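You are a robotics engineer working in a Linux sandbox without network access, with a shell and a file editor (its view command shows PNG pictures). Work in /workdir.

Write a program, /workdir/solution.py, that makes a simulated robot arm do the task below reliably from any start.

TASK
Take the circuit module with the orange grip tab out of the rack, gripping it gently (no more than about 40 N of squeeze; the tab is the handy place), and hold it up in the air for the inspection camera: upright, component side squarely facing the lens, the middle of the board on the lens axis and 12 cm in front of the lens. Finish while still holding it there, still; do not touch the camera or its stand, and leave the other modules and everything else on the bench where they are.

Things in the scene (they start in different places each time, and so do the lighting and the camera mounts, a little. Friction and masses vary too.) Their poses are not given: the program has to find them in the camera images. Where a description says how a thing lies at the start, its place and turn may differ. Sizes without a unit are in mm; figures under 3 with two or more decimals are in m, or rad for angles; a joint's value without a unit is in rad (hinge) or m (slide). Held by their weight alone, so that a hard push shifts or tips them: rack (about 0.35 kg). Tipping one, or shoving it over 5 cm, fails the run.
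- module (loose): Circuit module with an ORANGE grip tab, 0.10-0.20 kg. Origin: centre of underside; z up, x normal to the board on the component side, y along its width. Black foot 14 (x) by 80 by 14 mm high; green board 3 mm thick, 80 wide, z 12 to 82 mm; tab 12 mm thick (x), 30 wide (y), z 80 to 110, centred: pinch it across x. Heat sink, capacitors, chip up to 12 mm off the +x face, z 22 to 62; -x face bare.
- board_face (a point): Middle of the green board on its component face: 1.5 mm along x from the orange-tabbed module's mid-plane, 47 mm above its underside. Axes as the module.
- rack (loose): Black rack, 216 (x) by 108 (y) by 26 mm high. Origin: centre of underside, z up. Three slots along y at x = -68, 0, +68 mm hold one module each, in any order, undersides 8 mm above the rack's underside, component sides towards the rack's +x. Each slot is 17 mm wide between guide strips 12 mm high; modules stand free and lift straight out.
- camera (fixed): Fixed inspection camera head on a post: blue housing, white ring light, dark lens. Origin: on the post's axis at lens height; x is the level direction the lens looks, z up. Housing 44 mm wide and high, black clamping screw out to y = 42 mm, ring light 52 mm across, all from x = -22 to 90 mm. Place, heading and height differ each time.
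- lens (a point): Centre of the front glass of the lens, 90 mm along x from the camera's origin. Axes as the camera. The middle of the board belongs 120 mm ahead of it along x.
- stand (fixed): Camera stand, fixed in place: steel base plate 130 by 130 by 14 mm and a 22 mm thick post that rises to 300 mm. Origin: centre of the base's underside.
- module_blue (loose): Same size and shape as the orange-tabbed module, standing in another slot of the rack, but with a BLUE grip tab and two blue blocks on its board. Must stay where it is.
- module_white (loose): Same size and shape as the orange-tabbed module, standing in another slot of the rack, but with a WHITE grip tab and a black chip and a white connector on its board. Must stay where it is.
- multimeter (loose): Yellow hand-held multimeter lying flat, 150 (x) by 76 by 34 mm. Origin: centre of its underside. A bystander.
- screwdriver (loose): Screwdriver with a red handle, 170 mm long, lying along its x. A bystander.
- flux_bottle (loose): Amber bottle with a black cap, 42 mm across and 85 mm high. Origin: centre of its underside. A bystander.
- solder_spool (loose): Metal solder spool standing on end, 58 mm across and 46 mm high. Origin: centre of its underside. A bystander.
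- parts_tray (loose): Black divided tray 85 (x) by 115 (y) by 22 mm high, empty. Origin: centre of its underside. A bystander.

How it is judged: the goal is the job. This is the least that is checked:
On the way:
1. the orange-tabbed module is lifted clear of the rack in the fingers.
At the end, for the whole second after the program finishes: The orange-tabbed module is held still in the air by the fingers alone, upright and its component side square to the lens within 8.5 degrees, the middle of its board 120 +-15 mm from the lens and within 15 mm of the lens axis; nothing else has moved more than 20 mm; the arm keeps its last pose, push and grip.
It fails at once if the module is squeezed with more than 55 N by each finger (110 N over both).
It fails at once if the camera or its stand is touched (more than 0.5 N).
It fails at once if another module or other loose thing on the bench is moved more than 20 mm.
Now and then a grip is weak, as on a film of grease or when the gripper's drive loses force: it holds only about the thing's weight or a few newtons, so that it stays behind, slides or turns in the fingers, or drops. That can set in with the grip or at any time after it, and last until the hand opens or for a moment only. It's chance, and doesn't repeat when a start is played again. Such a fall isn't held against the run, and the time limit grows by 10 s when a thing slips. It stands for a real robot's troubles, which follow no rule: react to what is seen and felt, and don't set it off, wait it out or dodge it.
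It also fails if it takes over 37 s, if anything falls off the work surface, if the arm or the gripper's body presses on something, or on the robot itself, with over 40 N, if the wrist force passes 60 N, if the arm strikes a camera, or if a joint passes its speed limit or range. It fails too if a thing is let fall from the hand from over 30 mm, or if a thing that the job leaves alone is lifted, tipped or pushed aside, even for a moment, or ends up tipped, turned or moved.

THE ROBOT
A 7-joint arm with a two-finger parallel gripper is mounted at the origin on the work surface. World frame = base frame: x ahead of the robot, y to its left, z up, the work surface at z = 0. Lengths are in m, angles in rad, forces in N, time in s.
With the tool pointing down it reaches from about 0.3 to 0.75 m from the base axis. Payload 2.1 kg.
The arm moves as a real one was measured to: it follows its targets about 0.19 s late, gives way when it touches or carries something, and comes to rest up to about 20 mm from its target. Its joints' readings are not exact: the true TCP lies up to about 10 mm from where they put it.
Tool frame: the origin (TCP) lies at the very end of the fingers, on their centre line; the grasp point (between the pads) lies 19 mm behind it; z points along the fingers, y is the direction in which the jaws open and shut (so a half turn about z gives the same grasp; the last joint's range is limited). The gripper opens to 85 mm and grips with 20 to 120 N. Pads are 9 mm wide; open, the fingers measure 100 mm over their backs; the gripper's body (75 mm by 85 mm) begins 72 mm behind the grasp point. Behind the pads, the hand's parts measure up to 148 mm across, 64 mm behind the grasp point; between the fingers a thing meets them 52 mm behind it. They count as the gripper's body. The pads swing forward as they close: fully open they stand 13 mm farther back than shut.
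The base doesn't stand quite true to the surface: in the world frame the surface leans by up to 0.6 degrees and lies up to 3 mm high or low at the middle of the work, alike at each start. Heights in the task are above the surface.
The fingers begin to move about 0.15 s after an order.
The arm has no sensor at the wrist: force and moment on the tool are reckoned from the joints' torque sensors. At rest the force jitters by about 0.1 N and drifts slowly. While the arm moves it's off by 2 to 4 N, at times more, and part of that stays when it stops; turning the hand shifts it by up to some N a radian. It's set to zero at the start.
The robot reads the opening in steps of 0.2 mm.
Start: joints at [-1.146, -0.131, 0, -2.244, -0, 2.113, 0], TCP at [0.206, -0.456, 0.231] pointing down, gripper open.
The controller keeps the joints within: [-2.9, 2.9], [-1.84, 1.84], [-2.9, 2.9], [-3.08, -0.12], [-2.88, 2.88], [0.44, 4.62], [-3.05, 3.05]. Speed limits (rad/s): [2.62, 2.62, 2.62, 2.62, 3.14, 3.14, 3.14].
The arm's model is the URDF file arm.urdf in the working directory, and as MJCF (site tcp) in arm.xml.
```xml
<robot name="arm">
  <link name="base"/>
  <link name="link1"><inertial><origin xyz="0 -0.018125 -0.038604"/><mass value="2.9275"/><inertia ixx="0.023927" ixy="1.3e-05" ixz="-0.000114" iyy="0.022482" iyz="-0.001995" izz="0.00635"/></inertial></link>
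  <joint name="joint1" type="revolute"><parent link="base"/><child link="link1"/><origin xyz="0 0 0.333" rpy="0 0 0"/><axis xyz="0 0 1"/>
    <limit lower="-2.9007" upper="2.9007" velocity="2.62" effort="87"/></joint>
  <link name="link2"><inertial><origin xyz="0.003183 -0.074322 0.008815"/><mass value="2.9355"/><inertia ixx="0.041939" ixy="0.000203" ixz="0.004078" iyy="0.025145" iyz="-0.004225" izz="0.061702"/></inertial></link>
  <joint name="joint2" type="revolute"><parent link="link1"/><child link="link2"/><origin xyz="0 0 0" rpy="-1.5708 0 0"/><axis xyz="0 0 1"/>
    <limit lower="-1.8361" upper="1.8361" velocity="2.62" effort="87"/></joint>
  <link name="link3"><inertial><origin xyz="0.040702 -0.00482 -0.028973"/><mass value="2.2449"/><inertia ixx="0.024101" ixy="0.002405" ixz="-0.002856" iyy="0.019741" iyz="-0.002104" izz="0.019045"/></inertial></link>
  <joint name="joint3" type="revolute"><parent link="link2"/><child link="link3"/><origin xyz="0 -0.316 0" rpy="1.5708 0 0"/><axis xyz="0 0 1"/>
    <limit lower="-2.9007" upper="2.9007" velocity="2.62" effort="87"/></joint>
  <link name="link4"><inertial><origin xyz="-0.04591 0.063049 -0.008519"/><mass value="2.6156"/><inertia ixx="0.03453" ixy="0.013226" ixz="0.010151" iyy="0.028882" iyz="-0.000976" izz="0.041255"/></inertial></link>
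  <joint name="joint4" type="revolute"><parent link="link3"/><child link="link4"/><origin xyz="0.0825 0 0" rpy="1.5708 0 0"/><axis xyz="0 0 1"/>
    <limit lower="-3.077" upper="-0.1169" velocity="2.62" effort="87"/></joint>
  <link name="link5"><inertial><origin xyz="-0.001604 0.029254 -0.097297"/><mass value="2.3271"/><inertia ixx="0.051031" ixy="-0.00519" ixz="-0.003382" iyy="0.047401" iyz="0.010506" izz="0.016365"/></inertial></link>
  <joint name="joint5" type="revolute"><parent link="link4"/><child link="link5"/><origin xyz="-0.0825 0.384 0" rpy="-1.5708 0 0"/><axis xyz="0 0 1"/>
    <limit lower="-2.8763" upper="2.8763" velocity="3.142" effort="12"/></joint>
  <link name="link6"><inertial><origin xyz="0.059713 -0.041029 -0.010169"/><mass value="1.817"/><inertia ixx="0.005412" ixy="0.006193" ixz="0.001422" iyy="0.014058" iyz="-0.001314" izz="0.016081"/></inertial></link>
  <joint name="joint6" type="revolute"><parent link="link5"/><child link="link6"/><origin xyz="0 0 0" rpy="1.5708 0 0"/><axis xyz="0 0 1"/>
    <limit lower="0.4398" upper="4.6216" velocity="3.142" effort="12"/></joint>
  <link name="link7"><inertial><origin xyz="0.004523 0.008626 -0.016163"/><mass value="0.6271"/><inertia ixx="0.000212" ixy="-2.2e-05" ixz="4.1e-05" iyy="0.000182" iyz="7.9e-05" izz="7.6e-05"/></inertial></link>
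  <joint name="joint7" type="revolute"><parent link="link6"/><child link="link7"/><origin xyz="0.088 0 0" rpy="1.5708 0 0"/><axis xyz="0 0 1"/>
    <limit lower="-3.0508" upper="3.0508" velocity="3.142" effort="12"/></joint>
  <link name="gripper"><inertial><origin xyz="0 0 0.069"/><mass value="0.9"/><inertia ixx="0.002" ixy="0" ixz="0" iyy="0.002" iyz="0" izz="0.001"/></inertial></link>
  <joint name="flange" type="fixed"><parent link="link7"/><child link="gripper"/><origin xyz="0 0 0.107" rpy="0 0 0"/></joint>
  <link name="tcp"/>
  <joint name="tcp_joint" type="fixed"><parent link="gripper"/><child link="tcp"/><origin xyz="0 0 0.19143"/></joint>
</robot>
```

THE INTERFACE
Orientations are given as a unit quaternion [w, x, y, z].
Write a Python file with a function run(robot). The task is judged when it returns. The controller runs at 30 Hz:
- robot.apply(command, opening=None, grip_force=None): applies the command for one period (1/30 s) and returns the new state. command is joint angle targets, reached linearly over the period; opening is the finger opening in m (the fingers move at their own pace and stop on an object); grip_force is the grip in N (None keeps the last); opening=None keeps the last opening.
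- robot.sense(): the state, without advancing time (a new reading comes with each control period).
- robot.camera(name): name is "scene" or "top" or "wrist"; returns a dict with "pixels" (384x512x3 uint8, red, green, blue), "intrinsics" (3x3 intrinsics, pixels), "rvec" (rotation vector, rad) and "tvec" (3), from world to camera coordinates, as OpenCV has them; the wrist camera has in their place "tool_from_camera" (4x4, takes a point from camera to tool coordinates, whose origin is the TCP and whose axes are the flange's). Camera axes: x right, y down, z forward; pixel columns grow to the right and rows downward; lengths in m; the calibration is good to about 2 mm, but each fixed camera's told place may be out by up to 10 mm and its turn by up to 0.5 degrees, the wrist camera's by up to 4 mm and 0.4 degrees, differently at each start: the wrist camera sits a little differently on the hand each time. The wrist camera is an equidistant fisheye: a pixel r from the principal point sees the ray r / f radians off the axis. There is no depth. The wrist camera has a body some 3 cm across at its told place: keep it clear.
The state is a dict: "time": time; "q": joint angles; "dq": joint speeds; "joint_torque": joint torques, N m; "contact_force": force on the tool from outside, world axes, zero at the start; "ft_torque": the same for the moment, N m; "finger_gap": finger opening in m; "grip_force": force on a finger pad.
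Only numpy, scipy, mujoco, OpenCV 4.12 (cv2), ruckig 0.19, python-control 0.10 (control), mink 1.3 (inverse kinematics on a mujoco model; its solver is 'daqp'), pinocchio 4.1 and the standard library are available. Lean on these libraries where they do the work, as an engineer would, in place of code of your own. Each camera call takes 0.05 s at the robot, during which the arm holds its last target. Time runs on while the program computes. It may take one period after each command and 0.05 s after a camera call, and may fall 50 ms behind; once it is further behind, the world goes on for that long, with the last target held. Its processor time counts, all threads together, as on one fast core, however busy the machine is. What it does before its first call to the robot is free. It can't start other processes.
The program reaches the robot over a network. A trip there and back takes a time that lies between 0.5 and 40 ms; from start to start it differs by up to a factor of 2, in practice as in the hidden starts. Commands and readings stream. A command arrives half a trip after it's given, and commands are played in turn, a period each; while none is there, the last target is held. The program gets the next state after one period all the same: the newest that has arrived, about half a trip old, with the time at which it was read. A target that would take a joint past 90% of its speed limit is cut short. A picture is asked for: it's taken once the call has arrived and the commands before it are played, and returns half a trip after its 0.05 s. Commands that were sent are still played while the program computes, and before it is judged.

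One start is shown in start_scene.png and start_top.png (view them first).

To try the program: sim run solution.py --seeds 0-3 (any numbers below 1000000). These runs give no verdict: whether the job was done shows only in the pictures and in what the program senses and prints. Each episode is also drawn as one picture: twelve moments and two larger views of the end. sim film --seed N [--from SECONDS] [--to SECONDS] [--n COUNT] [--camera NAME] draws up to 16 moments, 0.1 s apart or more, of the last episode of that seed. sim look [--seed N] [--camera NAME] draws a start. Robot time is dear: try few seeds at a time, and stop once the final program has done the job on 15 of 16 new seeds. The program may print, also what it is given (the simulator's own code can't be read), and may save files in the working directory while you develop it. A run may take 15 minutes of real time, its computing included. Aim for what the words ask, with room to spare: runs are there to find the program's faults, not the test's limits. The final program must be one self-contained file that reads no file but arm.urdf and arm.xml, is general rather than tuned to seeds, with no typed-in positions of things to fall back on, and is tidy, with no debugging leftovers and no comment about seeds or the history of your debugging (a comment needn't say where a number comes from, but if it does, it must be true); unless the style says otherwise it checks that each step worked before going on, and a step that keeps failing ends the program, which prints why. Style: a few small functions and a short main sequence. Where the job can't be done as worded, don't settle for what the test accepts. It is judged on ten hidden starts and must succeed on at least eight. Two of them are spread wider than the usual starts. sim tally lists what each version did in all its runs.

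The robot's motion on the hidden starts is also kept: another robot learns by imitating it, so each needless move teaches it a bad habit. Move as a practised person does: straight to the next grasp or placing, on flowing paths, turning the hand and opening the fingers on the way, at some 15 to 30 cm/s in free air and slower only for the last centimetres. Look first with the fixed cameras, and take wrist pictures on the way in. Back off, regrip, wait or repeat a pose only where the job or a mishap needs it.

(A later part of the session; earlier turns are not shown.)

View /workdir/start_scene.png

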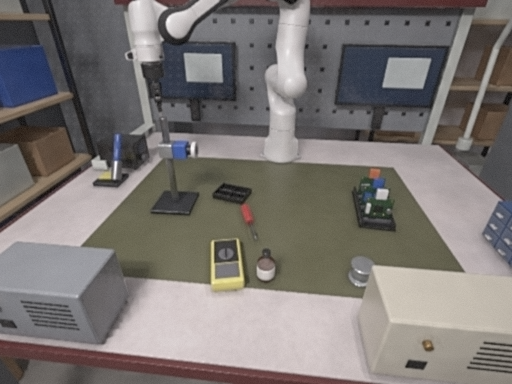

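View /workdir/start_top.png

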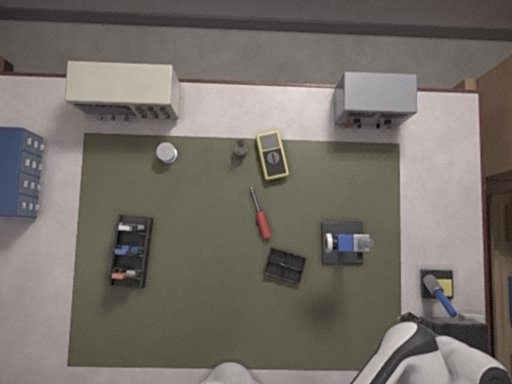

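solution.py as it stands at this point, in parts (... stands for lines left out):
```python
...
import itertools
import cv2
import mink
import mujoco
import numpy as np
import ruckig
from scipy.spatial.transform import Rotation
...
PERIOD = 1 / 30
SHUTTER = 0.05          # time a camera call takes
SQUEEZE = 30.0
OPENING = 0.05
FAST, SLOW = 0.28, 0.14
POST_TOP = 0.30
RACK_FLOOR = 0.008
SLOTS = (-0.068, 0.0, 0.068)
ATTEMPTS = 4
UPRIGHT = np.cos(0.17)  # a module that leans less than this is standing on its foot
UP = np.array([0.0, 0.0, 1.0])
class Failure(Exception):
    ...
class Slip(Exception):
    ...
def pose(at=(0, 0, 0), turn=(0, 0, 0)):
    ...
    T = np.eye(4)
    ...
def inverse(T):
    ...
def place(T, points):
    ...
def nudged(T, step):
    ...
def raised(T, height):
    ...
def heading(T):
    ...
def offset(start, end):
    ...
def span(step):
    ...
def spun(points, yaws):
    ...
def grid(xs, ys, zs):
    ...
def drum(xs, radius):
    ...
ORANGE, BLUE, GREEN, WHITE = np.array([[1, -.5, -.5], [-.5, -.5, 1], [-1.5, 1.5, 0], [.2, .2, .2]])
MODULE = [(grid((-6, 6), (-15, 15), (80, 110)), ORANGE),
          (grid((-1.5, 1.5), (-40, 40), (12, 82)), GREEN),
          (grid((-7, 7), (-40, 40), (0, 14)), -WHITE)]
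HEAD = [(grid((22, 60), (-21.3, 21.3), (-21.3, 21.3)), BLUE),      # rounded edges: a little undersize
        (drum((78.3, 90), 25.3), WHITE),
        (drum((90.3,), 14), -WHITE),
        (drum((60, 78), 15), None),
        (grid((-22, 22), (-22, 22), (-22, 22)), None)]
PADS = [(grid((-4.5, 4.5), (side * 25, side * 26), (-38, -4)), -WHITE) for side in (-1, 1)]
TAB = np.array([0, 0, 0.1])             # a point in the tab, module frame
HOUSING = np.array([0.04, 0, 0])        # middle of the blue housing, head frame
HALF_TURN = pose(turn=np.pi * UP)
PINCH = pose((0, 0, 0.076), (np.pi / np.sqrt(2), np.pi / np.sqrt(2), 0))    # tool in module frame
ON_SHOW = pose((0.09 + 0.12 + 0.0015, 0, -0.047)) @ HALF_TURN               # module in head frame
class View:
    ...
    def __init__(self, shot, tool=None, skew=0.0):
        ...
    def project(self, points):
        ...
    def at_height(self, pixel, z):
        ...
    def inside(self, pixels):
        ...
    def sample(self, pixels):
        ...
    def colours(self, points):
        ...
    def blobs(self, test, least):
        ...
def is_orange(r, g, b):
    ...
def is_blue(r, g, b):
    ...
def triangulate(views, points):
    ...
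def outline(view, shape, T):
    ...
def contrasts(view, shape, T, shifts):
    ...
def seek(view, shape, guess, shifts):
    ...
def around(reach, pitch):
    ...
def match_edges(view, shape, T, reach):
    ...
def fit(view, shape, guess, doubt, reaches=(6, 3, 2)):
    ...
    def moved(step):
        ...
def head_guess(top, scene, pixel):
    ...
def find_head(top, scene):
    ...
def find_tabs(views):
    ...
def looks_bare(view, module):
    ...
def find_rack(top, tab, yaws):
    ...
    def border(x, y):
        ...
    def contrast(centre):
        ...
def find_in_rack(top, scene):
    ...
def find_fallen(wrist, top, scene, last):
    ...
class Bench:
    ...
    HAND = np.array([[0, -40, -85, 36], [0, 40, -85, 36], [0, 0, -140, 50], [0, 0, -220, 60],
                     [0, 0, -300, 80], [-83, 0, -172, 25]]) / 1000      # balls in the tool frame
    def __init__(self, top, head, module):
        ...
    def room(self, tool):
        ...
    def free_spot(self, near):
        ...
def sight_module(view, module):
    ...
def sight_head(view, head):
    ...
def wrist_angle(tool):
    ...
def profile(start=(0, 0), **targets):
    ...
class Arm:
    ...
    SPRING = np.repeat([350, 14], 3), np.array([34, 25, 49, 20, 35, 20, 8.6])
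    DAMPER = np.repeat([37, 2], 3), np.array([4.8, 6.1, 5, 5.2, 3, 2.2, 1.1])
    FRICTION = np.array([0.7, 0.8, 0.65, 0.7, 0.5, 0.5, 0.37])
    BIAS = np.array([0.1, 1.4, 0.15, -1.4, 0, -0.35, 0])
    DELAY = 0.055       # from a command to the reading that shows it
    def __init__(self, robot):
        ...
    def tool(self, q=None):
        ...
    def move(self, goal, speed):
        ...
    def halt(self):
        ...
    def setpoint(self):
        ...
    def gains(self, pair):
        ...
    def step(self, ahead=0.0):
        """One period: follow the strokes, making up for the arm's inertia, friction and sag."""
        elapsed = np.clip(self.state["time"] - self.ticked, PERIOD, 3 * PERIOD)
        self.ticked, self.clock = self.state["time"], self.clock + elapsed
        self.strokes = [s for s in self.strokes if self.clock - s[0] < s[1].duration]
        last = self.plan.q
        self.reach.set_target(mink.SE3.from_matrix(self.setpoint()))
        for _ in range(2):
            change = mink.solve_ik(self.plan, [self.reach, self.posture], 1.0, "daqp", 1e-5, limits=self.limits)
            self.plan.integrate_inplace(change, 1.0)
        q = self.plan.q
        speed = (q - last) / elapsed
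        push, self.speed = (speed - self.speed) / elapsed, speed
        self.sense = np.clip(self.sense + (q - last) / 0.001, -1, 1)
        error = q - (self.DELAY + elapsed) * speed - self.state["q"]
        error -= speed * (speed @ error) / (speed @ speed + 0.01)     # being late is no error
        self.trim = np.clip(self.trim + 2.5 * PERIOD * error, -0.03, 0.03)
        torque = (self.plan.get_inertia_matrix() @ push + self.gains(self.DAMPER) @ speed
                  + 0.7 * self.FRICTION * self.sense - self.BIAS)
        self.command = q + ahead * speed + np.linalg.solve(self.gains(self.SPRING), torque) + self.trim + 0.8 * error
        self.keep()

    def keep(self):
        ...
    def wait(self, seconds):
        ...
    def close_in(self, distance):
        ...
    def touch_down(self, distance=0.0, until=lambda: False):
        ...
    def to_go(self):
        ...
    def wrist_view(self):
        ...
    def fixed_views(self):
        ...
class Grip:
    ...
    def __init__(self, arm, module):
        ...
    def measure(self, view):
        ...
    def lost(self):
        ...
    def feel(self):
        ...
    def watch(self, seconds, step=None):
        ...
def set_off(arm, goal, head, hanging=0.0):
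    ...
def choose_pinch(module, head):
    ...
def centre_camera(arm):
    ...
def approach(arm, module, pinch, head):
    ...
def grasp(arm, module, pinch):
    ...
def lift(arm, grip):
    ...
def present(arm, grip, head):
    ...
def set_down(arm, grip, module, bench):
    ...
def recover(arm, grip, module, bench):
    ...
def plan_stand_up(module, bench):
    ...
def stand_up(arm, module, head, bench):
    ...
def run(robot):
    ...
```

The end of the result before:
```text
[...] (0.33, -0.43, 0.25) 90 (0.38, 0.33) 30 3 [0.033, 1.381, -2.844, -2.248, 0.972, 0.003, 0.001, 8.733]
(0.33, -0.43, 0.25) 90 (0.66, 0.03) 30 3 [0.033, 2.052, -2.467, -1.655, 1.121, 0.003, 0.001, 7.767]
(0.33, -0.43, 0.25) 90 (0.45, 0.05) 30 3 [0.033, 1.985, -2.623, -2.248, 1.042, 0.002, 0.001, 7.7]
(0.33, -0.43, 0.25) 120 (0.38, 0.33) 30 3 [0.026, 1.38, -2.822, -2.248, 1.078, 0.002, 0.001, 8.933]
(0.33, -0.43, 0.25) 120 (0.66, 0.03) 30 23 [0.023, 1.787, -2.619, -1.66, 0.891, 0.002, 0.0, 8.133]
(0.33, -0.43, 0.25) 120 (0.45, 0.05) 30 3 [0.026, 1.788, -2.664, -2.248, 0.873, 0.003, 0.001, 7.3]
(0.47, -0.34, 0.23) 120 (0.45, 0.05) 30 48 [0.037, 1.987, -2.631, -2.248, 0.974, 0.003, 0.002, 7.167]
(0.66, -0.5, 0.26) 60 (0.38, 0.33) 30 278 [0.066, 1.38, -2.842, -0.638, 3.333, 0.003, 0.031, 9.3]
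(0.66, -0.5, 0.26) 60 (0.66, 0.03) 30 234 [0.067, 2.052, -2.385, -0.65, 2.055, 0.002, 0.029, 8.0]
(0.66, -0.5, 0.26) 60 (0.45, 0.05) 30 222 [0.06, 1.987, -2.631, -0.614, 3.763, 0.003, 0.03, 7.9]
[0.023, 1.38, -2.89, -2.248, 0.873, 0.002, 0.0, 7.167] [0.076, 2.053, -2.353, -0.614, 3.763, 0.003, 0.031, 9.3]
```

```bash
cd /workdir; sed -i 's|push, self.speed = (speed - self.speed) / elapsed, speed|push, self.speed = np.clip((speed - self.speed) / elapsed, -5, 5), speed|' solution.py; cp solution.py v4_dev.py; sed -i '/# DEV$/d' solution.py; python t10.py | tail -4; wc solution.py; sed -n '/^# -* the arm/,$p' solution.py
```

```bash
cd /workdir; sed -n '1,/^# -* the arm/p' solution.py
```

```text
(0.66, -0.5, 0.26) 60 (0.38, 0.33) 30 278 [0.064, 1.38, -2.842, -0.573, 3.128, 0.003, 0.033, 9.3]
(0.66, -0.5, 0.26) 60 (0.66, 0.03) 30 236 [0.066, 2.052, -2.385, -0.602, 2.071, 0.002, 0.032, 8.0]
(0.66, -0.5, 0.26) 60 (0.45, 0.05) 30 218 [0.058, 1.987, -2.631, -0.542, 3.59, 0.003, 0.037, 7.9]
[0.023, 1.38, -2.89, -2.248, 0.873, 0.002, 0.0, 7.167] [0.076, 2.053, -2.353, -0.542, 3.59, 0.003, 0.037, 9.3]
  783  4615 36334 solution.py
# ---------------------------------------------------------------- the arm

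def wrist_angle(tool):
    """Roughly the last joint's angle for a pose of the downward tool."""
    return (np.arctan2(tool[1, 3], tool[0, 3]) - heading(tool) + np.pi) % (2 * np.pi) - np.pi


def profile(start=(0, 0), **targets):
    """A jerk-limited run along one axis, from a speed and an acceleration."""
    wish, run = ruckig.InputParameter(1), ruckig.Trajectory(1)
    wish.current_velocity, wish.current_acceleration = [start[0]], [start[1]]
    for name, value in targets.items():
        setattr(wish, name, value)
    ruckig.Ruckig(1).calculate(wish, run)
    return run


class Arm:
    """Moves the tool along overlapping strokes, so that one move flows into the next."""

    # The drives act as springs and dampers, at the flange and at each joint; fitted to logged moves.
    SPRING = np.repeat([350, 14], 3), np.array([34, 25, 49, 20, 35, 20, 8.6])
    DAMPER = np.repeat([37, 2], 3), np.array([4.8, 6.1, 5, 5.2, 3, 2.2, 1.1])
    FRICTION = np.array([0.7, 0.8, 0.65, 0.7, 0.5, 0.5, 0.37])
    BIAS = np.array([0.1, 1.4, 0.15, -1.4, 0, -0.35, 0])
    DELAY = 0.055       # from a command to the reading that shows it

    def __init__(self, robot):
        model = mujoco.MjModel.from_xml_path("arm.xml")
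        model.joint("joint4").range[1] = -0.6       # never straighten the elbow
        self.plan, self.scratch = mink.Configuration(model), mink.Configuration(model)
        self.reach = mink.FrameTask("tcp", "site", position_cost=1.0, orientation_cost=0.3)
        self.posture = mink.PostureTask(model, cost=[0, 0, 0.02, 0, 0, 0, 0])
        self.limits = [mink.ConfigurationLimit(model, min_distance_from_limits=0.1)]
        self.robot, self.state = robot, robot.sense()
        self.plan.update(self.state["q"])
        self.posture.set_target(self.state["q"])
        self.goal = self.tool()
        self.strokes = []
        self.clock, self.ticked = 0.0, self.state["time"]
        self.speed, self.trim, self.sense = np.zeros((3, 7))
        self.felt, self.drift = np.zeros((2, 3))
        self.command, self.opening, self.skew = self.plan.q, None, 0.0

    def tool(self, q=None):
        self.scratch.update(self.state["q"] if q is None else q)
        return self.scratch.get_transform_frame_to_world("tcp", "site").as_matrix()

    def move(self, goal, speed):
        """Add a stroke from the last goal to this one, starting now."""
        step = offset(self.goal, goal)
        if abs(wrist_angle(goal) - wrist_angle(self.goal) + step[5]) > np.pi and abs(step[5]) > 1:
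            step[3:] *= 1 - 2 * np.pi / np.linalg.norm(step[3:])    # the wrist must go the long way round
        length = max(span(step), 1e-5)
        run = profile(target_position=[length], max_velocity=[speed], max_acceleration=[0.55], max_jerk=[2.5])
        self.strokes.append((self.clock, run, length, step / length))
        self.goal = goal

    def halt(self):
        """Brake all strokes."""
        self.goal, strokes, self.strokes = self.setpoint(), self.strokes, []
        for begun, run, _, direction in strokes:
            run = profile(np.ravel(run.at_time(self.clock - begun))[1:], max_acceleration=[1.2], max_jerk=[10],
                          control_interface=ruckig.ControlInterface.Velocity)
            length = run.at_time(run.duration)[0][0]
            self.strokes.append((self.clock, run, length, direction))
            self.goal = nudged(self.goal, length * direction)

    def setpoint(self):
        T = self.goal
        for begun, run, length, direction in reversed(self.strokes):
            T = nudged(T, (run.at_time(self.clock - begun)[0][0] - length) * direction)
        return T

    def gains(self, pair):
        J = self.plan.get_frame_jacobian("gripper", "body")
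        return J.T * pair[0] @ J + np.diag(pair[1])

    def step(self, ahead=0.0):
        """One period: follow the strokes, making up for the arm's inertia, friction and sag."""
        elapsed = np.clip(self.state["time"] - self.ticked, PERIOD, 3 * PERIOD)
        self.ticked, self.clock = self.state["time"], self.clock + elapsed
        self.strokes = [s for s in self.strokes if self.clock - s[0] < s[1].duration]
        last = self.plan.q
        self.reach.set_target(mink.SE3.from_matrix(self.setpoint()))
        for _ in range(2):
            change = mink.solve_ik(self.plan, [self.reach, self.posture], 1.0, "daqp", 1e-5, limits=self.limits)
            self.plan.integrate_inplace(change, 1.0)
        q = self.plan.q
        speed = (q - last) / elapsed
        push, self.speed = np.clip((speed - self.speed) / elapsed, -5, 5), speed
        self.sense = np.clip(self.sense + (q - last) / 0.001, -1, 1)
        error = q - (self.DELAY + elapsed) * speed - self.state["q"]
        error -= speed * (speed @ error) / (speed @ speed + 0.01)     # being late is no error
        self.trim = np.clip(self.trim + 2.5 * PERIOD * error, -0.03, 0.03)
        torque = (self.plan.get_inertia_matrix() @ push + self.gains(self.DAMPER) @ speed
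                  + 0.7 * self.FRICTION * self.sense - self.BIAS)
        self.command = q + ahead * speed + np.linalg.solve(self.gains(self.SPRING), torque) + self.trim + 0.8 * error
        self.keep()

    def keep(self):
        """One period on the last command."""
        self.state = self.robot.apply(self.command, self.opening, SQUEEZE)
        self.felt = self.state["contact_force"] - self.drift
        self.drift = self.drift + self.felt * PERIOD / 2.0
        if np.linalg.norm(self.felt) > 22:
            self.robot.apply(self.state["q"])
            raise Failure("the hand has run into something")

    def wait(self, seconds):
        for _ in range(round(seconds / PERIOD)):
            self.step()

    def close_in(self, distance):
        """Go on until the goal is no farther than this, or the strokes are over."""
        while self.strokes and self.to_go() > distance:
            self.step()

    def touch_down(self, distance=0.0, until=lambda: False):
        """Like close_in, but stay where the hand is if it meets something below it."""
        while self.strokes and self.to_go() > distance and not until():
            self.step()
            if self.felt[2] > 8:
                self.plan.update(self.state["q"])
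                self.goal, self.strokes, self.speed = self.tool(), [], np.zeros(7)

    def to_go(self):
        return span(offset(self.tool(), self.goal))

    def wrist_view(self):
        if self.strokes:
            self.step(ahead=SHUTTER / 2)
        shot = self.robot.camera("wrist")
        self.state = self.robot.sense()
        return View(shot, self.tool(self.state["q"] - SHUTTER * self.state["dq"]), self.skew)

    def fixed_views(self):
        return [View(self.robot.camera(name)) for name in ("top", "scene")]


class Grip:
    """Keeps track of the module in the fingers, by feel and through the wrist camera."""

    def __init__(self, arm, module):
        self.arm, self.doubts = arm, 0
        self.weak_for = np.inf                                                  # until force is felt
        self.held = self.seen = self.first = inverse(arm.tool()) @ module       # module in tool frame
        self.feel()
        self.seen = self.first = self.measure(arm.wrist_view())

    def measure(self, view):
        """The module's pose in the tool frame; the last one if the picture is not clear."""
        slides = grid((0,), (0,), np.arange(0, 30, 2)) @ view.tool[:3, :3].T
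        guess = seek(view, MODULE[:1], view.tool @ self.seen, slides)
        T, share = fit(view, MODULE, guess, (.002, .002, .004, .06, .005, .005), (8, 4, 2))
        self.doubts = 0 if share > 0.45 else self.doubts + 1
        return self.seen if self.doubts else inverse(view.tool) @ T

    def lost(self):
        return self.arm.state["finger_gap"] < 0.007 or place(self.seen, TAB)[2] > 0.002

    def feel(self):
        self.weak_for = self.weak_for + PERIOD if self.arm.state["grip_force"] < 0.25 * SQUEEZE else 0
        if self.lost():
            raise Slip("the module is not between the fingers")
        if self.weak_for > 0.15:
            raise Slip("the fingers have lost their force")

    def watch(self, seconds, step=None):
        """Go on for a while, then check the grip in a wrist picture; returns it and the new slide."""
        for _ in range(round(seconds / PERIOD)):
            (step or self.arm.step)()
            self.feel()
        view = self.arm.wrist_view()
        last, self.seen = self.seen, self.measure(view)
        slide, total = (np.linalg.norm(place(self.seen, TAB) - place(T, TAB)) for T in (last, self.first))
        turn = np.linalg.norm(offset(self.first, self.seen)[3:])
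        if total > 0.004 or turn > 0.09:
            self.held = self.seen
        if total > 0.012 or turn > 0.3 or self.doubts > 2:
            raise Slip("the module is sliding out of the fingers")
        return view, slide


# ---------------------------------------------------------------- the job

def set_off(arm, goal, head, hanging=0.0):
    """Start for the goal, swinging up and away from the inspection camera if it is close to the way."""
    start, way = arm.goal[:3, 3], goal[:3, 3] - arm.goal[:3, 3]
    peaks = place(head, [(0, 0, POST_TOP - head[2, 3]), (0.03, 0, 0.03), (0.07, 0, 0.03)])
    shares = np.clip((peaks - start)[:, :2] @ way[:2] / (way[:2] @ way[:2] + 1e-9), 0, 1)
    gaps = peaks - (start + np.outer(shares, way))
    room = np.hypot(gaps[:, 0], gaps[:, 1])
    rises = gaps[:, 2] + hanging + 0.03
    near = (room < 0.125) & (rises > 0) & (shares < 1)
    if not near.any():
        arm.move(goal, FAST)
        return
    away = np.cross(UP, way) / np.hypot(*way[:2])
    away *= np.sign(away @ (start - head[:3, 3]))
    lack = 0.14 - room[near].min()
    swing = np.r_[min(lack, 0.07) * away + min(rises[near].max(), 1.5 * lack) * UP, 0, 0, 0]
    arm.move(nudged(arm.goal, swing), 0.18)
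    arm.wait(0.15)
    arm.move(nudged(goal, swing), FAST)
    while arm.strokes and (goal - arm.tool())[:3, 3] @ way > (1 - shares[near].max()) * (way @ way):
        arm.step()
    arm.move(goal, 0.1)


def choose_pinch(module, head):
    """Of the two ways round to pinch the tab, the one that twists the wrist less, here and on show."""
    return min((PINCH, PINCH @ HALF_TURN),
               key=lambda p: max(abs(wrist_angle(module @ p)), abs(wrist_angle(head @ ON_SHOW @ p))))


def centre_camera(arm):
    """Measure from the pads how far the wrist camera sits to the side of its told place."""
    view = arm.wrist_view()
    pads, share = fit(view, PADS, view.tool, (.002, .005, 0, 0, 0, 0), (10, 5, 2))
    if share > 0.4:
        arm.skew -= (inverse(view.tool) @ pads)[1, 3]


def approach(arm, module, pinch, head):
    """Bring the open hand over the tab, unless it is in line with it already."""
    arm.opening = OPENING
    aside = offset(np.eye(4), inverse(arm.goal) @ module @ pinch)
    if np.hypot(*aside[:2]) > 0.012 or np.linalg.norm(aside[3:]) > 0.3:
        set_off(arm, module @ pinch @ pose((0, 0, -0.11)), head)
        arm.close_in(0.3)
        if arm.state["finger_gap"] > OPENING - 0.001:
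            centre_camera(arm)
        arm.close_in(0.07)


def grasp(arm, module, pinch):
    """Go down on the tab, steering by the wrist camera, and pinch it."""
    arm.move(module @ pinch, SLOW)
    sighted = False
    for _ in range(10):
        seen = sight_module(arm.wrist_view(), module)
        if seen is not None and not (sighted and span(offset(module, seen)) > 0.015):
            module, sighted = seen, True
            arm.move(module @ pinch, SLOW)
        due = arm.clock + 0.18
        arm.touch_down(until=lambda: arm.clock > due)
        if arm.to_go() < (0.03 if sighted else 0.06):
            break
    if not sighted:
        arm.halt()
        raise Slip("the tab is not where it was expected")
    arm.touch_down(0.003)
    arm.opening = 0.0
    for _ in range(21):
        arm.step()
        if arm.state["grip_force"] > 0.7 * SQUEEZE:
            break
    return module


def lift(arm, grip):
    """Draw the module straight up until its foot is about to clear its neighbours' tabs."""
    arm.move(raised(arm.goal, 0.135), 0.2)
    while arm.strokes and arm.to_go() > 0.06:
        grip.watch(0.17)


def present(arm, grip, head):
    """Carry the module to the lens, steering by the wrist camera, and see that it stays there."""
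    set_off(arm, head @ ON_SHOW @ inverse(grip.held), head, hanging=0.08)
    deadline = arm.state["time"] + 9
    while arm.state["time"] < deadline:
        resting = not arm.strokes
        view, slide = grip.watch(0.3, arm.keep) if resting else grip.watch(0.1 if arm.to_go() < 0.12 else 0.3)
        seen = sight_head(view, head) if arm.to_go() < 0.09 else None
        if seen is None:
            if resting:
                arm.move(arm.goal @ pose((0, 0, -0.01)), SLOW)
            continue
        head = seen
        goal = head @ ON_SHOW @ inverse(grip.held)
        miss = offset(ON_SHOW, inverse(head) @ view.tool @ grip.held)
        if resting and slide < 0.0015 and np.linalg.norm(miss[:3]) < 0.005 and np.linalg.norm(miss[3:]) < 0.045:
            return
        if resting or (abs(offset(arm.goal, goal)) > np.repeat([0.003, 0.025], 3)).any():
            arm.move(goal, SLOW)
    raise Failure("the module could not be brought to rest in front of the lens")


def set_down(arm, grip, module, bench):
    """Stand a slipping module back where it was picked up or, once away from there, on the mat."""
    now = arm.goal @ grip.first
    if np.hypot(*offset(module, now)[:2]) > 0.01:
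        module = pose(bench.free_spot(now[:3, 3]), heading(now) * UP)
        arm.move(raised(module, now[2, 3] - module[2, 3]) @ inverse(grip.first), FAST)
        arm.close_in(0.06)
    arm.move(module @ inverse(grip.first), 0.2)
    arm.touch_down(until=grip.lost)
    arm.halt()
    return module


def recover(arm, grip, module, bench):
    """Let go of a bad grip, without dropping the module if that can be helped, and find it again."""
    arm.halt()
    if grip and not grip.lost():
        module = set_down(arm, grip, module, bench)
    last = arm.goal @ grip.first if grip else module
    arm.opening = OPENING
    arm.wait(0.5)
    seen = sight_module(arm.wrist_view(), module)
    if seen is not None and np.hypot(*offset(module, seen)[:2]) < 0.008:
        return seen
    arm.move(raised(arm.goal, max(0.0, 0.22 - arm.goal[2, 3])), 0.2)
    arm.close_in(0.003)
    return find_fallen(arm.wrist_view(), *arm.fixed_views(), last)


def plan_stand_up(module, bench):
    """A pinch across the tab's width and a place to stand the module, leaving the hand most room."""
    up = module[2, :3]
    lean, spot = np.arctan2(up[0], up[2]), bench.free_spot(place(module, TAB / 2))
    plans = []
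    for share, flip, turn in itertools.product((0.5, 0.7), (np.eye(4), HALF_TURN), (0, -1, 1, -2, 2)):
        pinch = pose((0, 0, 0.097), (0, np.pi + share * lean, 0)) @ pose((0, 0, 0.005)) @ flip
        stood = pose(spot, (np.arctan2(-module[0, 1], module[1, 1]) + 0.8 * turn) * UP)
        tools = [raised(T @ pinch, height) for T in (module, stood) for height in (0, 0.06, 0.12)]
        room = min(bench.room(tool) for tool in tools)
        if max(abs(wrist_angle(tool)) for tool in tools) < 2.6 and room > 0.005:
            face_in_view = tools[0][2, 0] < 0
            plans.append((min(room, 0.04) + 0.02 * face_in_view - 0.003 * abs(turn) - 0.03 * share, pinch, stood))
    if not plans:
        raise Failure("there is no room for the hand where the module has fallen")
    return max(plans, key=lambda p: p[0])[1:]


def stand_up(arm, module, head, bench):
    """Pick up a fallen module by the sides of its tab and stand it on the mat."""
    pinch, stood = plan_stand_up(module, bench)
    approach(arm, module, pinch, head)
    module = grasp(arm, module, pinch)
    held = inverse(arm.tool()) @ module
    arm.move(raised(arm.goal, 0.13), 0.2)
    arm.close_in(0.04)
    if arm.state["finger_gap"] < 0.02:
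        raise Slip("the fallen module was not caught")
    arm.move(raised(stood, max(0.05, (arm.goal @ held)[2, 3] - 0.02)) @ inverse(held), FAST)
    arm.close_in(0.003)
    view = arm.wrist_view()
    sagged = [view.tool @ held @ pose(TAB, (0, angle, 0)) @ pose(-TAB) for angle in np.linspace(-0.6, 0.6, 9)]
    seen, share = max((fit(view, MODULE, T, (.002, .002, .002, .03, .1, .03)) for T in sagged), key=lambda f: f[1])
    arm.move(stood @ inverse(seen) @ view.tool, SLOW)
    arm.touch_down()
    arm.opening = OPENING
    arm.wait(0.35)
    arm.move(arm.goal @ pose((0, 0, -0.1)), 0.2)
    arm.close_in(0.04)
    return stood


def run(robot):
    arm = Arm(robot)
    top, scene = arm.fixed_views()
    try:
        head, module = find_head(top, scene), find_in_rack(top, scene)
        bench = Bench(top, head, module)
        for _ in range(ATTEMPTS):
            grip = None
            try:
                if module[2, 2] < UPRIGHT:
                    module = stand_up(arm, module, head, bench)
                pinch = choose_pinch(module, head)
                approach(arm, module, pinch, head)
                module = grasp(arm, module, pinch)
                grip = Grip(arm, module)
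                lift(arm, grip)
                present(arm, grip, head)
                print("Done: the module is held in front of the lens.")
                return
            except Slip as slip:
                print(f"Gripping again: {slip}.")
                module = recover(arm, grip, module, bench)
        raise Failure(f"no firm grip in {ATTEMPTS} attempts")
    except Failure as failure:
        print(f"Stopped: {failure}.")
```

```text
"""Take the orange-tabbed module from its rack and hold it before the inspection camera."""
import itertools

import cv2
import mink
import mujoco
import numpy as np
import ruckig
from scipy.spatial.transform import Rotation

cv2.setNumThreads(1)

PERIOD = 1 / 30
SHUTTER = 0.05          # time a camera call takes
SQUEEZE = 30.0
OPENING = 0.05
FAST, SLOW = 0.28, 0.14
POST_TOP = 0.30
RACK_FLOOR = 0.008
SLOTS = (-0.068, 0.0, 0.068)
ATTEMPTS = 4
UPRIGHT = np.cos(0.17)  # a module that leans less than this is standing on its foot
UP = np.array([0.0, 0.0, 1.0])


class Failure(Exception):
    """The job cannot go on."""


class Slip(Exception):
    """The module is not, or no longer, held firmly."""


# ---------------------------------------------------------------- geometry

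def pose(at=(0, 0, 0), turn=(0, 0, 0)):
    """4x4 pose from a position and a rotation vector."""
    T = np.eye(4)
    T[:3, :3], T[:3, 3] = Rotation.from_rotvec(turn).as_matrix(), at
    return T


def inverse(T):
    return np.linalg.inv(T)


def place(T, points):
    return np.asarray(points) @ T[:3, :3].T + T[:3, 3]


def nudged(T, step):
    """T shifted by step[:3] and turned about its own origin by step[3:], along world axes."""
    moved = pose(turn=step[3:]) @ T
    moved[:3, 3] = T[:3, 3] + step[:3]
    return moved


def raised(T, height):
    return nudged(T, np.r_[height * UP, 0, 0, 0])


def heading(T):
    return np.arctan2(T[1, 0], T[0, 0])


def offset(start, end):
    """The step that nudges start onto end."""
    turn = Rotation.from_matrix(end[:3, :3] @ start[:3, :3].T)
    return np.r_[end[:3, 3] - start[:3, 3], turn.as_rotvec()]


def span(step):
    """Length of a step, a radian of turn counting as 0.2 m."""
    return max(np.linalg.norm(step[:3]), 0.2 * np.linalg.norm(step[3:]))


def spun(points, yaws):
    """The points turned about z by each of the yaws."""
    return np.einsum("nij,kj->nki", Rotation.from_rotvec(np.outer(yaws, UP)).as_matrix(), points)


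def grid(xs, ys, zs):
    """All combinations of coordinates given in mm; two values per axis make a box."""
    return np.array(list(itertools.product(xs, ys, zs))) / 1000


def drum(xs, radius):
    """Circles about the x axis, in mm."""
    angles = np.linspace(0, 2 * np.pi, 24, endpoint=False)
    return np.array([(x, radius * np.cos(a), radius * np.sin(a)) for x in xs for a in angles]) / 1000


# A shape is a list of convex parts, each with the RGB weights that set it off from its
# surroundings. Parts without weights only hide others.
ORANGE, BLUE, GREEN, WHITE = np.array([[1, -.5, -.5], [-.5, -.5, 1], [-1.5, 1.5, 0], [.2, .2, .2]])
MODULE = [(grid((-6, 6), (-15, 15), (80, 110)), ORANGE),
          (grid((-1.5, 1.5), (-40, 40), (12, 82)), GREEN),
          (grid((-7, 7), (-40, 40), (0, 14)), -WHITE)]
HEAD = [(grid((22, 60), (-21.3, 21.3), (-21.3, 21.3)), BLUE),      # rounded edges: a little undersize
        (drum((78.3, 90), 25.3), WHITE),
        (drum((90.3,), 14), -WHITE),
        (drum((60, 78), 15), None),
        (grid((-22, 22), (-22, 22), (-22, 22)), None)]
PADS = [(grid((-4.5, 4.5), (side * 25, side * 26), (-38, -4)), -WHITE) for side in (-1, 1)]
TAB = np.array([0, 0, 0.1])             # a point in the tab, module frame
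HOUSING = np.array([0.04, 0, 0])        # middle of the blue housing, head frame
HALF_TURN = pose(turn=np.pi * UP)
PINCH = pose((0, 0, 0.076), (np.pi / np.sqrt(2), np.pi / np.sqrt(2), 0))    # tool in module frame
ON_SHOW = pose((0.09 + 0.12 + 0.0015, 0, -0.047)) @ HALF_TURN               # module in head frame


# ---------------------------------------------------------------- pictures

class View:
    """A picture and the place it was taken from; tool is given for the wrist camera."""

    def __init__(self, shot, tool=None, skew=0.0):
        self.tool = tool
        self.pose = (inverse(pose(shot["tvec"], shot["rvec"])) if tool is None
                     else tool @ pose((0, skew, 0)) @ shot["tool_from_camera"])
        self.eye = self.pose[:3, 3]
        K = np.asarray(shot["intrinsics"])
        self.focal, self.centre = K[0, 0], K[:2, 2]
        self.image = cv2.GaussianBlur(shot["pixels"].astype(np.float32), (0, 0), 0.7)

    def project(self, points):
        local = (points - self.eye) @ self.pose[:3, :3]
        side, depth = local[..., :2], local[..., 2:]
        if self.tool is None:
            return self.centre + self.focal * side / depth
        radius = np.linalg.norm(side, axis=-1, keepdims=True) + 1e-12
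        return self.centre + self.focal * side / radius * np.arctan2(radius, depth)

    def at_height(self, pixel, z):
        """The point at height z that is seen at the pixel."""
        side = (pixel - self.centre) / self.focal
        radius = np.linalg.norm(side) + 1e-12
        ray = self.pose[:3, :3] @ np.r_[side, 1 if self.tool is None else radius / np.tan(radius)]
        return self.eye + ray * (z - self.eye[2]) / ray[2]

    def inside(self, pixels):
        return ((pixels > 3) & (pixels < np.array(self.image.shape[1::-1]) - 4)).all(-1)

    def sample(self, pixels):
        table = pixels.reshape(-1, pixels.shape[-2], 2).astype(np.float32)
        rgb = cv2.remap(self.image, table, None, cv2.INTER_LINEAR, borderMode=cv2.BORDER_REPLICATE)
        return rgb.reshape(*pixels.shape[:-1], 3)

    def colours(self, points):
        return self.sample(self.project(points))

    def blobs(self, test, least):
        """Centres of the patches of at least so many pixels that pass the colour test."""
        mask = test(*cv2.split(self.image)).astype(np.uint8)
        _, _, stats, centres = cv2.connectedComponentsWithStats(mask)
        return centres[1:][stats[1:, cv2.CC_STAT_AREA] >= least]


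def is_orange(r, g, b):
    return (r - g > 16) & (g - b > 0.17 * (r - b)) & (g - b < 0.55 * (r - b)) & (r - b > 0.17 * r)


def is_blue(r, g, b):
    return b - np.maximum(r, g) > 18


def triangulate(views, points):
    """Where the lines of sight from each view to its point meet, and by how much they miss."""
    rays = [(p - v.eye) / np.linalg.norm(p - v.eye) for v, p in zip(views, points)]
    across = [np.eye(3) - np.outer(r, r) for r in rays]
    point = np.linalg.solve(sum(across), sum(a @ v.eye for a, v in zip(across, views)))
    return point, sum(np.linalg.norm(a @ (point - v.eye)) for a, v in zip(across, views))


def outline(view, shape, T):
    """Unhidden points on the parts' silhouettes (shape frame), with pixels, normals and weights."""
    rows = []
    for index, (corners, colour) in enumerate(shape):
        if colour is None:
            continue
        pixels = view.project(place(T, corners)).astype(np.float32)
        hull = cv2.convexHull(pixels, returnPoints=False)[:, 0]
        for a, b in zip(hull, np.roll(hull, -1)):
            count = int(np.clip(np.linalg.norm(pixels[b] - pixels[a]) / 3, 1, 40))
            along = (np.arange(count)[:, None] + 0.5) / count
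            edge = corners[b] - corners[a]
            rows.append(np.c_[corners[a] + along * edge, np.tile(np.r_[edge, colour, index], (count, 1))])
    rows = np.vstack(rows)
    eye = place(inverse(T), view.eye)
    for index, (corners, _) in enumerate(shape):
        cuts = (np.array([corners.min(0), corners.max(0)])[:, None] - eye) / (rows[:, :3] - eye + 1e-9)
        enter, leave = cuts.min(0).max(1), cuts.max(0).min(1)
        rows = rows[(rows[:, 9] == index) | (enter > leave) | (enter > 0.995)]
    pixels, onward = (view.project(place(T, rows[:, :3] + k * rows[:, 3:6])) for k in (0, 0.01))
    normals = (onward - pixels)[:, ::-1] * [1, -1] / (np.linalg.norm(onward - pixels, axis=1)[:, None] + 1e-12)
    return rows[:, :3], pixels, normals, rows[:, 6:9]


def contrasts(view, shape, T, shifts):
    """How well the shape's outline stands out at T, for each of the shifts."""
    points, _, normals, colours = (column[::2] for column in outline(view, shape, T))
    pixels = view.project(place(T, points) + shifts[:, None])
    edges = np.einsum("snc,nc->sn", view.sample(pixels - 2 * normals) - view.sample(pixels + 2 * normals), colours)
    return (edges.clip(-20, 20) * view.inside(pixels)).mean(1)


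def seek(view, shape, guess, shifts):
    """The guess, moved by that shift which makes its outline stand out most."""
    return nudged(guess, np.r_[shifts[contrasts(view, shape, guess, shifts).argmax()], 0, 0, 0])


def around(reach, pitch):
    """A level grid of shifts, given in mm."""
    steps = np.arange(-reach, reach + 1, pitch)
    return grid(steps, steps, (0,))


def match_edges(view, shape, T, reach):
    """Pair outline points with the colour edge found within reach pixels along their normals."""
    points, pixels, normals, colours = outline(view, shape, T)
    steps = np.arange(-reach - 1, reach + 1.1, 0.5)
    profile = np.einsum("nkc,nc->nk", view.sample(pixels[:, None] + steps[:, None] * normals[:, None]), colours)
    fall, steps = profile[:, :-4] - profile[:, 4:], steps[2:-2]
    peak = np.argmax(fall * np.exp(-0.5 * (steps / reach) ** 2), 1).clip(1, len(steps) - 2)
    before, top, after = (fall[np.arange(len(peak)), peak + k] for k in (-1, 0, 1))
    shift = steps[peak] + 0.25 * np.clip((after - before) / np.maximum(2 * top - before - after, 1e-6), -2, 2)
    found = view.inside(pixels) & (top > 6)
    expected = max(view.inside(pixels).sum(), 0.6 * len(points), 1)
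    return points[found], (pixels + shift[:, None] * normals)[found], normals[found], expected


def fit(view, shape, guess, doubt, reaches=(6, 3, 2)):
    """Refine a pose that is uncertain by doubt (along and about its own axes, at its first part).

    Also returns the share of the outline that the picture confirms.
    """
    pivot = shape[0][0].mean(0)

    def moved(step):
        return guess @ pose(pivot + step[:3], step[3:]) @ pose(-pivot)

    step, stiffness = np.zeros(6), (np.asarray(doubt) + 1e-6) ** -2
    for reach in reaches:
        points, edges, normals, expected = match_edges(view, shape, moved(step), reach)
        misses = [((view.project(place(moved(step + probe), points)) - edges) * normals).sum(1)
                  for probe in 1e-5 * np.eye(7, 6, -1)]
        miss, slope = misses[0], (np.array(misses[1:]) - misses[0]).T / 1e-5
        change = np.zeros(6)
        for k in range(2, 8):
            weighted = slope.T * 0.25 / (1 + ((miss + slope @ change) / (reach / k + 0.3)) ** 2)
            change = -np.linalg.solve(weighted @ slope + np.diag(stiffness), weighted @ miss + stiffness * step)
        step = step + change
    return moved(step), np.sum(abs(miss + slope @ change) < 1) / expected


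# ---------------------------------------------------------------- finding things

def head_guess(top, scene, pixel):
    """Heading (from above) and height (from the side) of a head whose housing is at this top pixel."""
    yaws = np.radians(np.arange(0, 360, 3))
    housing = top.at_height(pixel, 0.7 * POST_TOP)
    ring, barrel = (np.log(top.colours(spun(points - HOUSING, yaws) + housing).mean(-1) + 10)
                    for points in (grid((85,), (-18, -9, 0, 9, 18), (18,)), grid((67,), (-9, 0, 9), (14,))))
    yaw = yaws[np.argmax(ring.mean(1) - barrel.mean(1))]
    heights = np.arange(0.12, POST_TOP, 0.005)
    spots = np.array([top.at_height(pixel, z) + slack * scene.pose[:3, 0]
                      for z in heights for slack in np.linspace(-0.024, 0.024, 9)])
    body, rim = (scene.colours(spun(points - HOUSING, [yaw]) + spots[:, None])
                 for points in (grid((28, 40, 52), (-14, 14), (-14, 0, 14)), drum((86,), 21)))
    best = np.argmax(np.minimum(body @ BLUE, 30).mean(1) + 0.3 * (rim @ WHITE).mean(1))
    return [pose(at, yaw * UP) @ pose(-HOUSING) for at in (top.at_height(pixel, spots[best, 2]), spots[best])]


def find_head(top, scene):
    """Pose of the inspection camera: the blue patch that best bears out its shape in both views."""
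    found = []
    for pixel in top.blobs(is_blue, 100):
        if 0.25 < np.hypot(*top.at_height(pixel, 0.7 * POST_TOP)[:2]) < 0.95:
            above, beside = head_guess(top, scene, pixel)
            above, share = fit(top, HEAD, above, (.01, .01, 0, 0, 0, .15), (4, 3, 2))
            beside[:3, :3] = above[:3, :3]
            beside, other = fit(scene, HEAD, beside, (.01, .01, .01, 0, 0, .02), (6, 4, 3, 2))
            found.append((share + other, above, beside))
    share, above, beside = max(found, key=lambda f: f[0], default=(0, None, None))
    if share < 0.8:
        raise Failure("the inspection camera is not to be seen")
    housing, _ = triangulate((top, scene), (place(above, HOUSING), place(beside, HOUSING)))
    above[:3, 3] += housing - place(above, HOUSING)
    return above


def find_tabs(views):
    """Places of orange patches on which two of the views agree, each with their disagreement."""
    seen = [[view.at_height(pixel, 0) for pixel in view.blobs(is_orange, 25)] for view in views]
    places = [triangulate((views[i], views[j]), pair) for i, j in itertools.combinations(range(len(views)), 2)
              for pair in itertools.product(seen[i], seen[j])]
    places = [(p, miss) for p, miss in places if miss < 0.04 and -0.02 < p[2] < 0.15 and 0.25 < np.hypot(*p[:2]) < 0.85]
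    if not places:
        raise Failure("the orange tab is not to be seen")
    return places


def looks_bare(view, module):
    """Whether the board's face towards the camera is green all over, that is, has no components."""
    shades = np.log(view.colours(place(module, grid((0,), np.linspace(-29, 29, 12), np.linspace(34, 64, 7)))) + 10)
    usual = np.median(shades, 0)
    return usual @ GREEN > 0.1 and np.percentile(np.linalg.norm(shades - usual, axis=1), 90) < 0.2


def find_rack(top, tab, yaws):
    """Heading of the dark rectangle around the tab, and the slot in which the tab stands."""
    def border(x, y):
        return np.r_[grid(np.linspace(-x, x, 12), (-y, y), (15,)), grid((-x, x), np.linspace(-y, y, 6), (15,))]

    def contrast(centre):
        outer, inner = (np.log(top.colours(spun(points + centre, yaws) + tab * [1, 1, 0])[..., 1] + 10)
                        for points in (border(113, 59), border(103, 49)))
        return np.clip(outer - inner, -0.4, 0.4).mean(1)

    slack = grid((-3, 3), (-8, -4, 0, 4, 8), (0,))
    scores = np.array([np.max([contrast(shift - [slot, 0, 0]) for shift in slack], 0) for slot in SLOTS])
    slot, turn = np.unravel_index(scores.argmax(), scores.shape)
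    return yaws[turn], SLOTS[slot]


def find_in_rack(top, scene):
    """Pose of the racked module; the module nearest the scene camera shows which way they all face."""
    tab, _ = min(find_tabs((top, scene)), key=lambda t: t[1] + abs(t[0][2] - RACK_FLOOR - TAB[2]))
    from_above = top.at_height(top.project(tab), RACK_FLOOR + TAB[2])
    yaw, slot = find_rack(top, from_above, np.arctan2(*(scene.eye - tab)[1::-1]) + np.radians(np.arange(-90, 90, 2)))
    module = pose(np.r_[(tab + from_above)[:2] / 2, RACK_FLOOR], yaw * UP)
    in_scene = seek(scene, MODULE[:1], module, around(20, 2) @ scene.pose[:3, :3].T)
    return module @ HALF_TURN if looks_bare(scene, in_scene @ pose((SLOTS[-1] - slot, 0, 0))) else module


def find_fallen(wrist, top, scene, last):
    """Pose of a dropped module, taken to be facing more like its last pose than the other way."""
    tab, _ = min(find_tabs((wrist, scene, top)), key=lambda t: t[1] + 0.1 * np.linalg.norm(t[0] - last[:3, 3]))
    tab = min((wrist.at_height(pixel, tab[2]) for pixel in wrist.blobs(is_orange, 100)),
              key=lambda p: np.linalg.norm(p - tab), default=tab)
    guesses = [pose(tab, yaw * UP) @ pose(turn=(0, lean, 0)) @ pose(-TAB)
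               for yaw in np.radians(range(0, 360, 12)) for lean in np.radians(range(0, 91, 15))]
    guesses = [T for T in guesses if -0.015 < T[2, 3] < 0.045]
    guesses.sort(key=lambda T: -sum(contrasts(view, MODULE, T, shifts @ view.pose[:3, :3].T).max()
                                    for view, shifts in ((wrist, around(8, 4)), (scene, around(25, 5)))))
    fits = [fit(wrist, MODULE, seek(wrist, MODULE, T, around(16, 2)), (.01, .01, .01, .1, .1, .1), (10, 6, 3, 2))
            for T in guesses[:4]]
    module, share = max(fits, key=lambda f: f[1], default=(None, 0))
    if share < 0.4:
        raise Failure("the dropped module cannot be made out")
    if module[2, 2] > UPRIGHT:
        module = pose(place(module, TAB) - TAB, heading(module) * UP)
    return module if module[:3, 1] @ last[:3, 1] > 0 else module @ HALF_TURN


class Bench:
    """Where there is room on the bench, for putting things right after a slip."""

    HAND = np.array([[0, -40, -85, 36], [0, 40, -85, 36], [0, 0, -140, 50], [0, 0, -220, 60],
                     [0, 0, -300, 80], [-83, 0, -172, 25]]) / 1000      # balls in the tool frame

    def __init__(self, top, head, module):
        self.top = top
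        post = grid((0,), (0,), range(0, 301, 20)) + head[:3, 3] * [1, 1, 0]
        self.solid = np.r_[post, place(head, grid(range(-20, 91, 22), (-25, 25), (-25, 25))),
                           place(module, grid(range(-136, 137, 34), (-40, 0, 40), (40, 95)))]

    def room(self, tool):
        """Least distance of the hand from the camera, its stand, the rack and the end of its reach."""
        balls = place(tool, self.HAND[:, :3])
        gaps = np.linalg.norm(balls[:, None] - self.solid, axis=-1).min(1) - self.HAND[:, 3]
        return min(gaps.min(), 0.76 - np.linalg.norm(balls[4] - 0.333 * UP))

    def free_spot(self, near):
        """The nearest place within easy reach where the mat shows all around."""
        spots = around(200, 10) + near * [1, 1, 0]
        r, g, b = np.moveaxis(self.top.colours(spots[:, None] + around(60, 12)), -1, 0)
        clutter = ((g - b < 0.08 * g) | (abs(r - g) > 0.12 * g)).mean(1)
        awkward = abs(np.hypot(*spots.T[:2]) - 0.53) > 0.17
        return spots[np.argmin(3 * clutter + awkward + np.hypot(*(spots - near).T[:2]))]


def sight_module(view, module):
    """The module's pose as the wrist camera sees it, or None."""
    guess = seek(view, MODULE[:1], module, around(28, 2))
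    lean = 0 if module[2, 2] > UPRIGHT else 0.1
    T, share = fit(view, MODULE[:2], guess, (.01, .01, .01, lean, lean, .1), (8, 4, 2))
    _, tab_share = fit(view, MODULE[:1], T, np.zeros(6), (2,))
    return T if tab_share > 0.6 and share > 0.4 else None       # the board may be lost in shadow


def sight_head(view, head):
    """The inspection camera's pose as the wrist camera sees it, or None."""
    T, share = fit(view, HEAD, seek(view, HEAD, head, around(42, 3)), (.02, .02, .02, 0, 0, .05), (8, 4, 2, 2))
    return T if share > 0.55 else None


# ---------------------------------------------------------------- the arm
```

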